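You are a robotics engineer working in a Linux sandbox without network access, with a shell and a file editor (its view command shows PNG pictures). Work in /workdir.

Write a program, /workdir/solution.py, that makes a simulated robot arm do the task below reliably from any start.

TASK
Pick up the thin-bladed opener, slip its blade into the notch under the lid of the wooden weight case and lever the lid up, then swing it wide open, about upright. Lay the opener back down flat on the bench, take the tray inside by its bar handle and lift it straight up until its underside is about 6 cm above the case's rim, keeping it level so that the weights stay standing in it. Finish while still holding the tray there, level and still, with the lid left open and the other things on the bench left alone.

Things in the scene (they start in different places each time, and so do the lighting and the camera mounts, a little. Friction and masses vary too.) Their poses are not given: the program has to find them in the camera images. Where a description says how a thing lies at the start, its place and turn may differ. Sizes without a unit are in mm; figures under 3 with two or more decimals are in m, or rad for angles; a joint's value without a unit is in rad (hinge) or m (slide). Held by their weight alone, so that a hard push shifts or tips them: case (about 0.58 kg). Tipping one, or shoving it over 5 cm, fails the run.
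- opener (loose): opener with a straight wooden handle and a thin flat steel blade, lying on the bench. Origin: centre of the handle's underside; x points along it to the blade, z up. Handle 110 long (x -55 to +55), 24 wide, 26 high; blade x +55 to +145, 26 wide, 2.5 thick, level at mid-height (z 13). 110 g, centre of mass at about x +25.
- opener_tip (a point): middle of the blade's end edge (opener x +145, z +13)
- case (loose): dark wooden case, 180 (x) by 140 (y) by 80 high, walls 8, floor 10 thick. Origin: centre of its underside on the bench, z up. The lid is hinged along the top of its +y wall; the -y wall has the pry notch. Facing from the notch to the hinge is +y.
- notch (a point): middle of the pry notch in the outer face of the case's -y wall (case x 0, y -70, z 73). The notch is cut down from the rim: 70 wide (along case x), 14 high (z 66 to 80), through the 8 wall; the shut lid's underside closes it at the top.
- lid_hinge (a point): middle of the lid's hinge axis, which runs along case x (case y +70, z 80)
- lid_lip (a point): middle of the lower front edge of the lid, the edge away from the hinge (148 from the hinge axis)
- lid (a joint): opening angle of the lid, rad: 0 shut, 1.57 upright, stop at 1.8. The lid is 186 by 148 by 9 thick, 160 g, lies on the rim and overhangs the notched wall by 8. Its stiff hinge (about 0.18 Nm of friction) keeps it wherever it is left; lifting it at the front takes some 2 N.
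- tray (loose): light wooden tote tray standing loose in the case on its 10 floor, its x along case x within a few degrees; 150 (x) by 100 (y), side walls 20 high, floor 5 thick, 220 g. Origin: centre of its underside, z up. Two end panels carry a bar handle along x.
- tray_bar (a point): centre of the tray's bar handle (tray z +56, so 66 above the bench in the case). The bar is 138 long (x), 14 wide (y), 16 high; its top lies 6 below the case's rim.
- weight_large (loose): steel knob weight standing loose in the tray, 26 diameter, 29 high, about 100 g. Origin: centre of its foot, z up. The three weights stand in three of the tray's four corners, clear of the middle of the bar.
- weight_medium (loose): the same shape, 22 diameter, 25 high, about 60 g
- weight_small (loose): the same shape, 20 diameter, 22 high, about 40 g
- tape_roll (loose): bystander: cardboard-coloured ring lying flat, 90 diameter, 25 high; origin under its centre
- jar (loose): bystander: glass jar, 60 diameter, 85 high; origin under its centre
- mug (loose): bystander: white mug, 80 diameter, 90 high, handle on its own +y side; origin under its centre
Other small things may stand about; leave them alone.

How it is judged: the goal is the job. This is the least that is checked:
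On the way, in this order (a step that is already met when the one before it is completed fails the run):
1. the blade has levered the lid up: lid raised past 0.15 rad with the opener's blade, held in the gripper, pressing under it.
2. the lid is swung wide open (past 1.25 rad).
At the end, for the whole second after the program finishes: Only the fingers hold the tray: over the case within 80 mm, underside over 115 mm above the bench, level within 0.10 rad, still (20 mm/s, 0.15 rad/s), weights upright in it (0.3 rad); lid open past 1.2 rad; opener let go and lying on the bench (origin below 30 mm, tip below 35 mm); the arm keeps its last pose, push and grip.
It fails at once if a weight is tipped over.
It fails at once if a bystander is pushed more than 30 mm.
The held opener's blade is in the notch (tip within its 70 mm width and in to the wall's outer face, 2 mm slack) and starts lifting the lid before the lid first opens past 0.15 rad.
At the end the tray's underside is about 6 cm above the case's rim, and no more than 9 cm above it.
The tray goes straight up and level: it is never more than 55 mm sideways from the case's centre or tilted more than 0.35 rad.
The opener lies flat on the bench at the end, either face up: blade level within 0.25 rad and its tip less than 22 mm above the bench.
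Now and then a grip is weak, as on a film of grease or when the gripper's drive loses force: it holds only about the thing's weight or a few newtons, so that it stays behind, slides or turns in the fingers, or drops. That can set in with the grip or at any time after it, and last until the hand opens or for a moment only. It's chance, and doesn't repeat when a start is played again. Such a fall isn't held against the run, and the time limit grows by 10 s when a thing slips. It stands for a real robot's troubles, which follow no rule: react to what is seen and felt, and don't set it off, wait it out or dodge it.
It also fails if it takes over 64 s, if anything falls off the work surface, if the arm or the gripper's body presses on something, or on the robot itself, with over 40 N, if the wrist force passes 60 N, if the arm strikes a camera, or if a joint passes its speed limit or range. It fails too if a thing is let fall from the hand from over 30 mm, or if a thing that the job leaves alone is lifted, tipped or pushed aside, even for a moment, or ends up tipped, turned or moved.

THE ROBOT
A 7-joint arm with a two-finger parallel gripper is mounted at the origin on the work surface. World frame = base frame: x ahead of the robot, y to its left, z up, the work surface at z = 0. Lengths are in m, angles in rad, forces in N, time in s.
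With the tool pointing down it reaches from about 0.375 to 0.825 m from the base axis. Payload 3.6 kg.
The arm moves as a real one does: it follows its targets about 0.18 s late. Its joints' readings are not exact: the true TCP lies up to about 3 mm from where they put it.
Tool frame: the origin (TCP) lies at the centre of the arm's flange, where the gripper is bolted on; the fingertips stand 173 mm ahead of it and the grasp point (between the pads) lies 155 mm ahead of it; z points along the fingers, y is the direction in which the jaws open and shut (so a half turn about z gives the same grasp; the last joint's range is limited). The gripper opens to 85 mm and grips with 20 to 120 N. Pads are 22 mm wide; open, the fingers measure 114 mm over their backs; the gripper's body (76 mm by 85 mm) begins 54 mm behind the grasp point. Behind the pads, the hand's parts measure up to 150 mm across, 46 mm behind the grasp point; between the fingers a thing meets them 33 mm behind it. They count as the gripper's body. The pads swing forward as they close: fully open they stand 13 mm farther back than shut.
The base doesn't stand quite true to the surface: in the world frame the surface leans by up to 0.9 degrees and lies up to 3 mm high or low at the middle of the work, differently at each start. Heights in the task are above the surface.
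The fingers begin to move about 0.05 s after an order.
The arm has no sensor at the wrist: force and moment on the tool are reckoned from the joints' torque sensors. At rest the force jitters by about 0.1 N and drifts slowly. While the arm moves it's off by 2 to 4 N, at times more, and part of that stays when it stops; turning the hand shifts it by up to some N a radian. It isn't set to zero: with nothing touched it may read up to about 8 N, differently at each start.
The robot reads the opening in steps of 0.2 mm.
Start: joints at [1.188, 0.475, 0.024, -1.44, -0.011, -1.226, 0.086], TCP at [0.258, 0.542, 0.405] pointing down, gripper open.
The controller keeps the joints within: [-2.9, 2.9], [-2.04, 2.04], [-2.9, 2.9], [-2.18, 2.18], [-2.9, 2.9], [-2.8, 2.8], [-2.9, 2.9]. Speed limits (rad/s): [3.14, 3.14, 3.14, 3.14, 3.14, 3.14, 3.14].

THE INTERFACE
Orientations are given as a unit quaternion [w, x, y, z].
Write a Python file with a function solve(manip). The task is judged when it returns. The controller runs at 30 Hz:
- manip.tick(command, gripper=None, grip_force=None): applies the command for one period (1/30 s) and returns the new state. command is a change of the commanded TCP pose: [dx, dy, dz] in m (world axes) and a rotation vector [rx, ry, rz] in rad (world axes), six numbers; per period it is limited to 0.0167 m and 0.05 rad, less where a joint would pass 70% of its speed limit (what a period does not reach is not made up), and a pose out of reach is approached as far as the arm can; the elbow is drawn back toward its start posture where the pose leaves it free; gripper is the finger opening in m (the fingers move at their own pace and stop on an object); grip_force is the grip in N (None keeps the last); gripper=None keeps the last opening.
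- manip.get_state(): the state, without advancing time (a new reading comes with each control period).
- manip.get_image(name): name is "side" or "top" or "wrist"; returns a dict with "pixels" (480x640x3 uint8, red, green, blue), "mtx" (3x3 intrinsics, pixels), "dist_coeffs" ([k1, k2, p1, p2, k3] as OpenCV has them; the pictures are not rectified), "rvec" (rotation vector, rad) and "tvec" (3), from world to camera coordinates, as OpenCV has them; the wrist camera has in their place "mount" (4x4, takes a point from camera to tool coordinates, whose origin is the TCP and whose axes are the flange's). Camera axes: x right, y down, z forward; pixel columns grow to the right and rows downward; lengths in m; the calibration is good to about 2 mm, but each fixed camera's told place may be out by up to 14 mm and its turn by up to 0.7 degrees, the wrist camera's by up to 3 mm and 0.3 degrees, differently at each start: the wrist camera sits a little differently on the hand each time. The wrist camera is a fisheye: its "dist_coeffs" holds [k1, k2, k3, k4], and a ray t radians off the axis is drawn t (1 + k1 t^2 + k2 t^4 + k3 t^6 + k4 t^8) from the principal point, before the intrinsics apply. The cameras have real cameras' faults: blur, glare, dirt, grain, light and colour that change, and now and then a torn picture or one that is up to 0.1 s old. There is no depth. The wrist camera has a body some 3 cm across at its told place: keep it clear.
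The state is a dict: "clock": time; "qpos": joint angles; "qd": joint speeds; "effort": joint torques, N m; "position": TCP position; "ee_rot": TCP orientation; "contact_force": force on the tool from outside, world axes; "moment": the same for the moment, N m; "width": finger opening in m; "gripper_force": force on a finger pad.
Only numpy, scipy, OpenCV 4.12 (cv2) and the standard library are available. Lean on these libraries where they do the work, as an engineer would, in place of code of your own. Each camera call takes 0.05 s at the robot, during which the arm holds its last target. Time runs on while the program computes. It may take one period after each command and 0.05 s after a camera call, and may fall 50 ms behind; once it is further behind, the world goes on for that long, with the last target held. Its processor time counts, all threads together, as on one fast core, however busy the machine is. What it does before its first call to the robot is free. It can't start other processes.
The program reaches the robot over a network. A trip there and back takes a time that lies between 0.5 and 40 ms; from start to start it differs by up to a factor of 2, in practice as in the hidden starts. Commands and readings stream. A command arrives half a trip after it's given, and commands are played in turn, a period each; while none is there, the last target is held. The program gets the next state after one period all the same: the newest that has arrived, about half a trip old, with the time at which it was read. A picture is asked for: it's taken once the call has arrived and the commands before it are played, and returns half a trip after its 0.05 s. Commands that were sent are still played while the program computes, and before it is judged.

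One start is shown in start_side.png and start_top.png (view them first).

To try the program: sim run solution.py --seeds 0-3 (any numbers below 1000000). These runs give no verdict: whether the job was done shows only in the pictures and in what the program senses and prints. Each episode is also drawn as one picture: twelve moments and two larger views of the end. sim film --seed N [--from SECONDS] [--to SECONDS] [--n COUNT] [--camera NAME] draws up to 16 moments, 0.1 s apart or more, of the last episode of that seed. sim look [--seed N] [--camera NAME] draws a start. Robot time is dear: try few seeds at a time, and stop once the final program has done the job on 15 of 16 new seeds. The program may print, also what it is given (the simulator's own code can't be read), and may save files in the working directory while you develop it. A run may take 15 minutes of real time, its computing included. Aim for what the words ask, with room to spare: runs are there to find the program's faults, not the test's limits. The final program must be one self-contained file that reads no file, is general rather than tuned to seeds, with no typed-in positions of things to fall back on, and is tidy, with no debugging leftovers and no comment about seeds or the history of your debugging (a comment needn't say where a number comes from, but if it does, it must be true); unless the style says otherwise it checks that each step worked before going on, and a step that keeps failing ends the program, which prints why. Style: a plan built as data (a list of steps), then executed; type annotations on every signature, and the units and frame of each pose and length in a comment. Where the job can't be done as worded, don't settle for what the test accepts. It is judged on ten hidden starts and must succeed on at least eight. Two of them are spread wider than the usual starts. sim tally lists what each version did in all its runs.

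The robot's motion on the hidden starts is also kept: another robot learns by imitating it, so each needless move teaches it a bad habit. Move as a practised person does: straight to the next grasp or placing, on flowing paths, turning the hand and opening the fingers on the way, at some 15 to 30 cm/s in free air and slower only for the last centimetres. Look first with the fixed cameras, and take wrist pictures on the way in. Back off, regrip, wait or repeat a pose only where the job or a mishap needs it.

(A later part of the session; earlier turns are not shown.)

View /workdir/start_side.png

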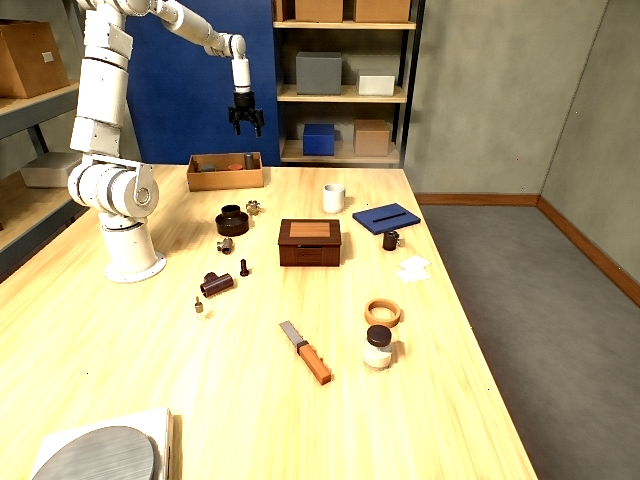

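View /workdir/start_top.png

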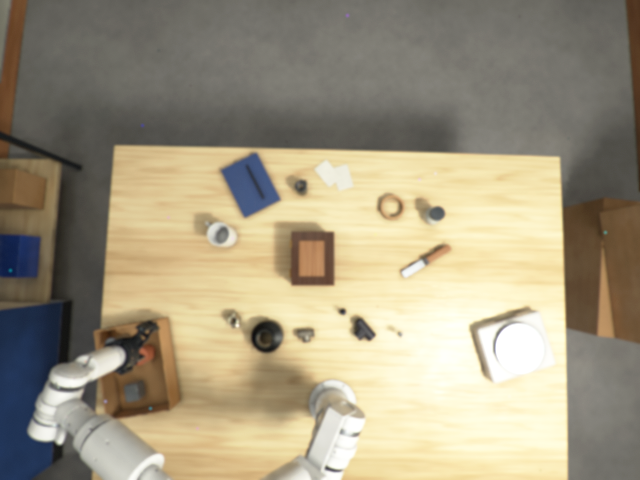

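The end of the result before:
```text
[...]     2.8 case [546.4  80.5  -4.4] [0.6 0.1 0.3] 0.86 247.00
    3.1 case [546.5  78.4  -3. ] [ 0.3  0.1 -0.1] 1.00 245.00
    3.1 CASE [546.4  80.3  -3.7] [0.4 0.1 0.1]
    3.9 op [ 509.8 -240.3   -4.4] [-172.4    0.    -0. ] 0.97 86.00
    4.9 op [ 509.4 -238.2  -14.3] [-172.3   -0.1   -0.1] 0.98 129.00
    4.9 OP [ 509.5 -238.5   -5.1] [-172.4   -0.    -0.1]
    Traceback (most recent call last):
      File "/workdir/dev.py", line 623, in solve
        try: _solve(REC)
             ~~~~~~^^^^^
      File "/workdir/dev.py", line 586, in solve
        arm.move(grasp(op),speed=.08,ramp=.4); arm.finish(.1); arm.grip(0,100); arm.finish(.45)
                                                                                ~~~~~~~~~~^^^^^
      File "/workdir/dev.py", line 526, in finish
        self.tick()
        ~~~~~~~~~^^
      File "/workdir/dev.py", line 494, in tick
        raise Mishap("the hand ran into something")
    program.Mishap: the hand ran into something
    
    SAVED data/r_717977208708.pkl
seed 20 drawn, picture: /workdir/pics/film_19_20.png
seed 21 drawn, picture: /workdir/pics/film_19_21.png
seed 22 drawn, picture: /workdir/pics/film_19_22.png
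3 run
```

```bash
cd /workdir; python3 - <<'E'
import pickle,numpy as np
np.set_printoptions(precision=1,suppress=True,linewidth=200)
for s in(20,22):
    S,p,n=pickle.load(open('data/t1_%d.pkl'%s,'rb'))
    for x in S[-26:]: print('%.2f'%x['clock'],x['position']*1e3-[0,0,155],x['contact_force'],'%.1f %.1f'%(x['width']*1e3,x['gripper_force']),x['grip'])
E
sim film --seed 20 --from 6.2 --n 8 --camera wrist
```

```text
5.80 [ 547.8 -349.5   61.5] [ 4.9 -2.7 -0.6] 50.0 0.0 0.05
5.83 [ 547.7 -349.4   58. ] [ 3.7 -4.4 -1.6] 50.0 0.0 0.05
5.87 [ 547.5 -349.4   54.7] [ 4.9 -4.2  0.9] 50.0 0.0 0.05
5.90 [ 547.3 -349.4   51.6] [ 5.3 -2.5  1.4] 50.0 0.0 0.05
5.93 [ 547.1 -349.5   48.6] [ 6.1 -1.9  0.5] 50.0 0.0 0.05
5.97 [ 546.9 -349.7   45.8] [ 5.4 -2.2  0.6] 50.0 0.0 0.05
6.00 [ 546.7 -349.8   43.1] [ 6.2 -2.2  0.2] 50.0 0.0 0.05
6.03 [ 546.4 -349.9   40.4] [ 5.1 -2.7 -0.6] 50.0 0.0 0.05
6.07 [ 546.2 -350.1   37.8] [ 5.8 -0.8  0. ] 50.0 0.0 0.05
6.10 [ 546.  -350.2   35.4] [ 5.3 -1.4  0.9] 50.0 0.0 0.05
6.13 [ 545.8 -350.4   33.2] [ 6.1 -4.2  0.6] 50.0 0.0 0.05
6.17 [ 545.6 -350.5   31.2] [ 7.4 -2.5 -1.5] 50.0 0.0 0.05
6.20 [ 545.4 -350.6   29.5] [ 6.  -2.2  1.4] 50.0 0.0 0.05
6.23 [ 545.3 -350.7   28. ] [ 5.5 -2.   2.8] 50.0 0.0 0.05
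6.27 [ 545.2 -350.8   26.8] [ 4.5 -1.3  2.5] 50.0 0.0 0.05
6.30 [ 545.1 -350.8   25.9] [ 3.8 -2.4  2.7] 50.0 0.0 0.05
6.33 [ 545.1 -350.9   25.2] [ 3.3 -3.   1.5] 50.0 0.0 0.05
6.37 [ 545.  -350.9   24.7] [ 4.1 -2.4  1.3] 50.0 0.0 0.05
6.40 [ 545.  -350.9   24.4] [ 5.4 -2.   1.2] 50.0 0.0 0
6.43 [ 545.  -351.    24.1] [ 5.2 -2.   1.3] 50.0 0.0 0
6.47 [ 545. -351.   24.] [ 5.5 -2.   1.4] 47.5 0.0 0
6.50 [ 545.  -351.    23.8] [ 5.3 -2.3  1.4] 42.9 0.0 0
6.53 [ 545.  -351.    23.6] [ 5.6 -2.5  1.6] 37.9 0.0 0
6.57 [ 545.  -351.    23.4] [ 5.3 -3.   1.2] 32.9 0.0 0
6.60 [ 545.  -351.    23.3] [ 3.6 -4.8  7.7] 27.9 4.1 0
6.63 [ 544.9 -351.5   23.7] [ 6.1 -1.6 26.8] 23.3 40.8 0
5.28 [ 485.7 -246.2   66.6] [-1.  -3.2 -1.6] 50.0 0.0 0.05
5.32 [ 485.9 -245.9   62.8] [-0.5  0.8 -2.9] 50.0 0.0 0.05
5.35 [ 486.  -245.6   59.2] [-1.1 -0.  -1.6] 50.0 0.0 0.05
5.38 [ 486.1 -245.3   55.8] [-1.6  0.7 -1.9] 50.0 0.0 0.05
5.42 [ 486.1 -245.    52.7] [-0.8 -1.  -2. ] 50.0 0.0 0.05
5.45 [ 486.2 -244.7   49.6] [-2.  -1.6 -2.2] 50.0 0.0 0.05
5.48 [ 486.2 -244.4   46.7] [-1.7 -0.5 -2.4] 50.0 0.0 0.05
5.52 [ 486.2 -244.1   43.9] [-0.3 -0.8 -2.9] 50.0 0.0 0.05
5.55 [ 486.2 -243.8   41.2] [-0.8 -0.8 -2.9] 50.0 0.0 0.05
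5.58 [ 486.2 -243.6   38.4] [-1.3 -1.2 -1.8] 50.0 0.0 0.05
5.62 [ 486.2 -243.3   35.8] [-0.7  0.3  0.5] 50.0 0.0 0.05
5.65 [ 486.1 -243.1   33.1] [-0.1 -0.8 -2.5] 50.0 0.0 0.05
5.68 [ 486.1 -242.9   30.6] [-1.7 -1.8 -2.2] 50.0 0.0 0.05
5.72 [ 486.1 -242.7   28.1] [-1.  -1.7 -3.1] 50.0 0.0 0.05
5.75 [ 486.  -242.4   25.8] [ 0.4 -0.3 -2.6] 50.0 0.0 0.05
5.78 [ 486.  -242.3   23.7] [-1.6 -1.  -3.6] 50.0 0.0 0.05
5.82 [ 485.9 -242.1   21.8] [-1.9 -2.6 -4. ] 50.0 0.0 0.05
5.85 [ 485.9 -241.9   20.1] [-0.7 -1.1 -4. ] 50.0 0.0 0.05
5.88 [ 485.9 -241.8   18.8] [-1.5 -1.4 -3.6] 50.0 0.0 0.05
5.92 [ 485.8 -241.7   17.7] [-0.5  0.3 -2.6] 50.0 0.0 0.05
5.95 [ 485.8 -241.7   16.8] [-0.5  1.1 -3.1] 50.0 0.1 0.05
5.98 [ 485.9 -241.7   16.7] [-3.6  1.4  6.3] 50.0 4.2 0.05
6.02 [ 486.  -241.6   16.6] [-5.2  2.  12.3] 50.0 7.7 0.05
6.05 [ 486.  -241.6   16.6] [-5.8  1.9 14.9] 50.0 8.8 0
6.08 [ 486.  -241.6   16.5] [-6.4  2.4 17.7] 50.0 10.0 0
6.12 [ 486.2 -242.    16.9] [-6.6  3.8 27.6] 47.7 14.6 0
picture: /workdir/pics/part_0_20.png
```

View /workdir/pics/part_0_20.png

```bash
cd /workdir; python3 - <<'E'
import pickle,numpy as np,cv2
o=[]
for s in range(12):
    im=pickle.load(open('data/start_%d.pkl'%s,'rb'))['wrist']['pixels'][:,:,::-1]
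    a=cv2.resize(np.hstack([im[295:365,140:200],im[295:365,410:470]]),None,fx=4,fy=4,interpolation=cv2.INTER_NEAREST)
    a[52,:]=(0,0,255);a[:,160]=(0,0,255);a[:,300]=(0,0,255);o.append(a)
cv2.imwrite('pics/a.png',np.vstack([np.hstack(o[i:i+4]) for i in(0,4,8)]))
E
```

View /workdir/pics/a.png

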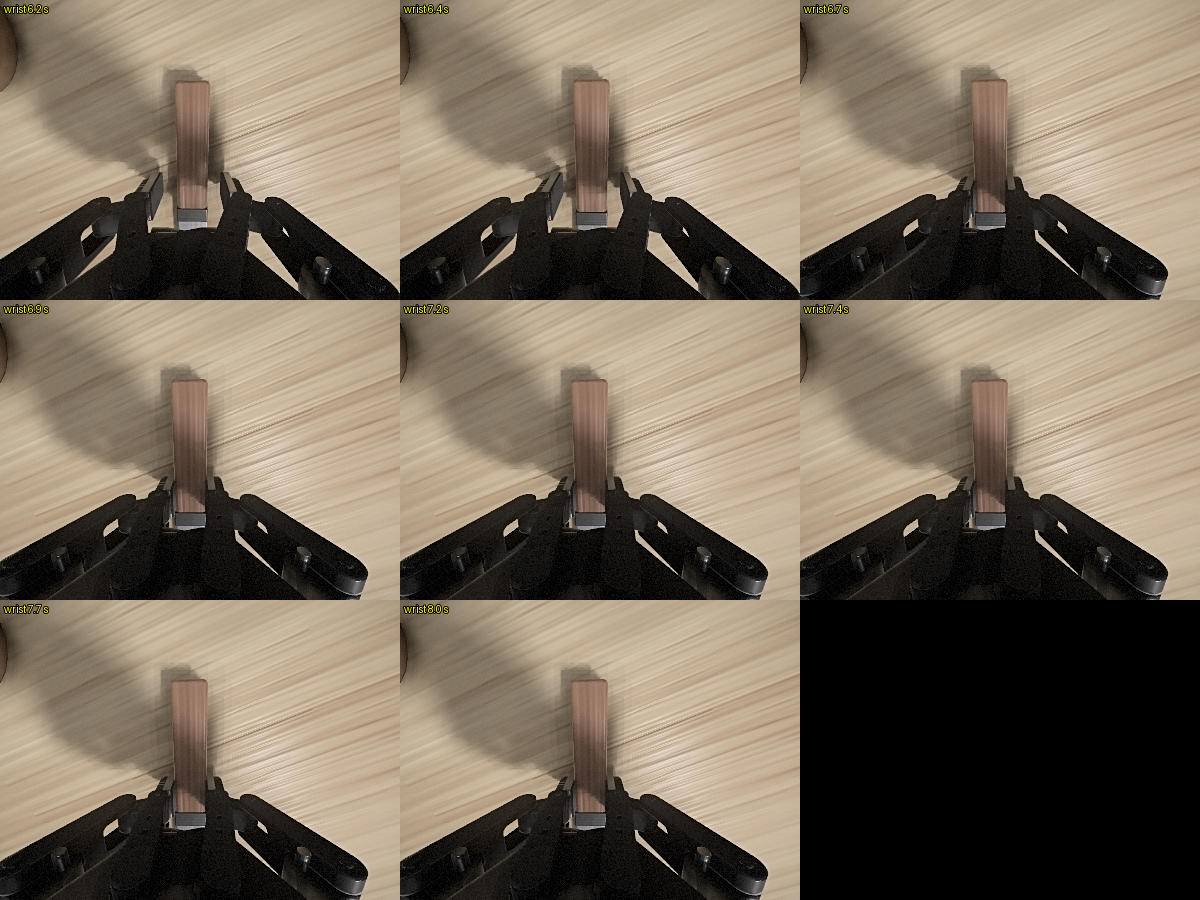

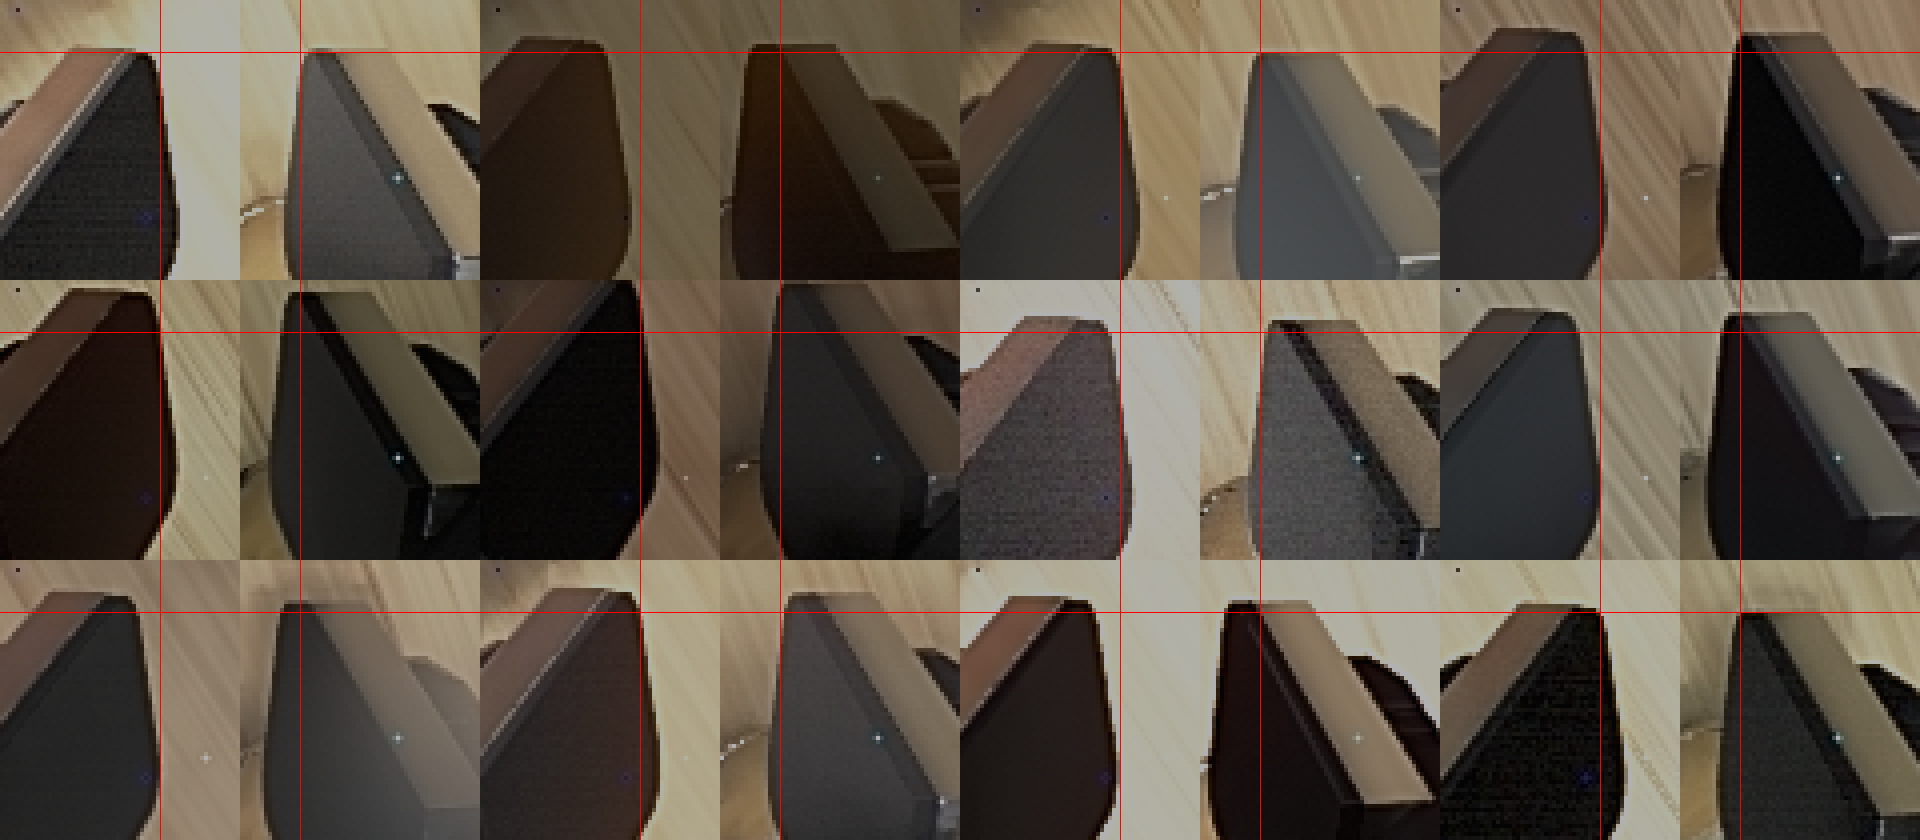

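```bash
cd /workdir; sim film --seed 22 --from 5.7 --n 4 --camera wrist; python3 - <<'E'
import pickle,numpy as np
from scipy.spatial.transform import Rotation as R
np.set_printoptions(precision=2,suppress=True,linewidth=200)
for s in(20,21,22):
    S,p,n=pickle.load(open('data/t1_%d.pkl'%s,'rb'))
    for x in S[-12:]: print('%.2f'%x['clock'],x['position']*1e3-[0,0,155],x['contact_force'],x['moment'],'%.1f %.1f'%(x['width']*1e3,x['gripper_force']),x['grip'],R.from_quat(x['ee_rot'],scalar_first=True).as_euler('ZYX',degrees=True))
E
```

View /workdir/pics/film_19_22.png

```text
picture: /workdir/pics/part_1_22.png
6.27 [ 545.2  -350.79   26.81] [ 4.45 -1.28  2.47] [-0.3  -0.04  0.47] 50.0 0.0 0.05 [-21.63   0.3  179.98]
6.30 [ 545.13 -350.85   25.88] [ 3.83 -2.43  2.67] [-0.35 -0.01  0.52] 50.0 0.0 0.05 [-21.65   0.31 179.98]
6.33 [ 545.08 -350.89   25.19] [ 3.25 -2.96  1.53] [-0.3  -0.04  0.48] 50.0 0.0 0.05 [-21.67   0.31 179.98]
6.37 [ 545.04 -350.93   24.7 ] [ 4.06 -2.39  1.32] [-0.24 -0.12  0.53] 50.0 0.0 0.05 [-21.69   0.3  179.98]
6.40 [ 545.03 -350.95   24.36] [ 5.35 -1.96  1.2 ] [-0.22 -0.18  0.58] 50.0 0.0 0 [-21.7    0.3  179.98]
6.43 [ 545.02 -350.96   24.13] [ 5.15 -2.04  1.33] [-0.22 -0.17  0.57] 50.0 0.0 0 [-21.71   0.29 179.98]
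6.47 [ 545.03 -350.98   23.96] [ 5.47 -2.03  1.37] [-0.22 -0.2   0.6 ] 47.5 0.0 0 [-21.71   0.29 179.98]
6.50 [ 545.02 -350.98   23.78] [ 5.34 -2.28  1.41] [-0.25 -0.17  0.61] 42.9 0.0 0 [-21.72   0.29 179.98]
6.53 [ 545.   -350.96   23.6 ] [ 5.64 -2.48  1.56] [-0.27 -0.18  0.66] 37.9 0.0 0 [-21.72   0.3  179.99]
6.57 [ 544.99 -350.95   23.43] [ 5.31 -3.    1.21] [-0.27 -0.19  0.64] 32.9 0.0 0 [-21.72   0.31 179.99]
6.60 [ 544.96 -351.04   23.33] [ 3.65 -4.83  7.68] [-0.7   0.04  0.67] 27.9 4.1 0 [-21.76   0.32 179.96]
6.63 [ 544.92 -351.47   23.67] [ 6.09 -1.58 26.78] [ 0.18 -0.63  0.68] 23.3 40.8 0 [-21.93   0.31 179.92]
5.78 [ 583.22 -206.99   24.13] [-0.68 -0.96 -0.29] [ 0.13 -0.07  0.19] 50.0 0.0 0.05 [-24.11   0.32 179.92]
5.82 [ 583.16 -206.56   23.28] [-1.45 -0.47  0.58] [ 0.17 -0.09  0.29] 50.0 0.0 0.05 [-24.09   0.32 179.93]
5.85 [ 583.16 -206.15   22.65] [-1.66 -1.07 -1.31] [-0.07 -0.29  0.38] 50.0 0.0 0.05 [-24.06   0.32 179.93]
5.88 [ 583.18 -205.81   22.19] [-1.07 -0.07 -0.  ] [ 0.07 -0.12  0.21] 50.0 0.0 0.05 [-24.04   0.32 179.93]
5.92 [ 583.18 -205.61   21.88] [-1.54  0.01 -0.31] [-0.01 -0.19  0.27] 50.0 0.0 0 [-24.02   0.32 179.93]
5.95 [ 583.17 -205.52   21.66] [-1.61 -0.88 -0.18] [ 0.04 -0.22  0.38] 50.0 0.0 0 [-24.02   0.32 179.93]
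5.98 [ 583.15 -205.48   21.51] [-2.09 -1.08  0.05] [ 0.13 -0.24  0.48] 47.5 0.0 0 [-24.02   0.31 179.93]
6.02 [ 583.13 -205.46   21.34] [-1.84 -1.19  0.33] [ 0.18 -0.17  0.41] 42.9 0.0 0 [-24.02   0.32 179.93]
6.05 [ 583.   -206.05   21.43] [-2.79 -4.7   2.57] [-0.16  0.22  0.23] 38.1 1.8 0 [-24.05   0.31 179.71]
6.08 [ 582.46 -207.53   21.86] [-4.14 -1.97 10.72] [-0.17  0.76  0.05] 33.1 5.4 0 [-24.09   0.29 179.56]
6.12 [ 582.12 -208.77   22.22] [-4.06  0.5  22.54] [0.6  0.24 0.3 ] 28.1 11.1 0 [-24.23   0.25 179.51]
6.15 [ 582.35 -208.81   22.47] [-3.94  4.52 41.26] [1.08 0.57 0.55] 23.3 40.8 0 [-24.02   0.22 179.52]
5.75 [ 486.01 -242.45   25.81] [ 0.43 -0.3  -2.59] [-0.35  0.18 -0.11] 50.0 0.0 0.05 [   7.72    0.17 -179.86]
5.78 [ 485.97 -242.26   23.69] [-1.56 -1.05 -3.59] [-0.61  0.5   0.09] 50.0 0.0 0.05 [   7.75    0.19 -179.86]
5.82 [ 485.93 -242.09   21.79] [-1.89 -2.6  -3.96] [-0.82  0.59  0.01] 50.0 0.0 0.05 [   7.77    0.21 -179.85]
5.85 [ 485.89 -241.94   20.15] [-0.66 -1.07 -4.01] [-0.63  0.42 -0.03] 50.0 0.0 0.05 [   7.79    0.23 -179.84]
5.88 [ 485.87 -241.82   18.77] [-1.55 -1.4  -3.57] [-0.61  0.48  0.06] 50.0 0.0 0.05 [   7.8     0.24 -179.84]
5.92 [ 485.85 -241.73   17.67] [-0.55  0.27 -2.64] [-0.33  0.25  0.03] 50.0 0.0 0.05 [   7.81    0.25 -179.83]
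5.95 [ 485.83 -241.66   16.82] [-0.47  1.05 -3.13] [-0.33  0.35  0.17] 50.0 0.1 0.05 [   7.82    0.25 -179.83]
5.98 [ 485.94 -241.68   16.69] [-3.59  1.36  6.28] [-0.34  0.85  0.05] 50.0 4.2 0.05 [   7.63    0.25 -179.84]
6.02 [ 485.97 -241.64   16.61] [-5.22  2.   12.32] [-0.44  1.09  0.12] 50.0 7.7 0.05 [   7.65    0.26 -179.86]
6.05 [ 485.99 -241.6    16.56] [-5.78  1.94 14.87] [-0.51  1.16  0.06] 50.0 8.8 0 [   7.67    0.27 -179.88]
6.08 [ 486.01 -241.58   16.52] [-6.44  2.41 17.71] [-0.41  1.28  0.1 ] 50.0 10.0 0 [   7.68    0.28 -179.89]
6.12 [ 486.19 -242.01   16.85] [-6.63  3.83 27.63] [0.33 1.33 0.1 ] 47.7 14.6 0 [  7.86   0.35 179.96]
```

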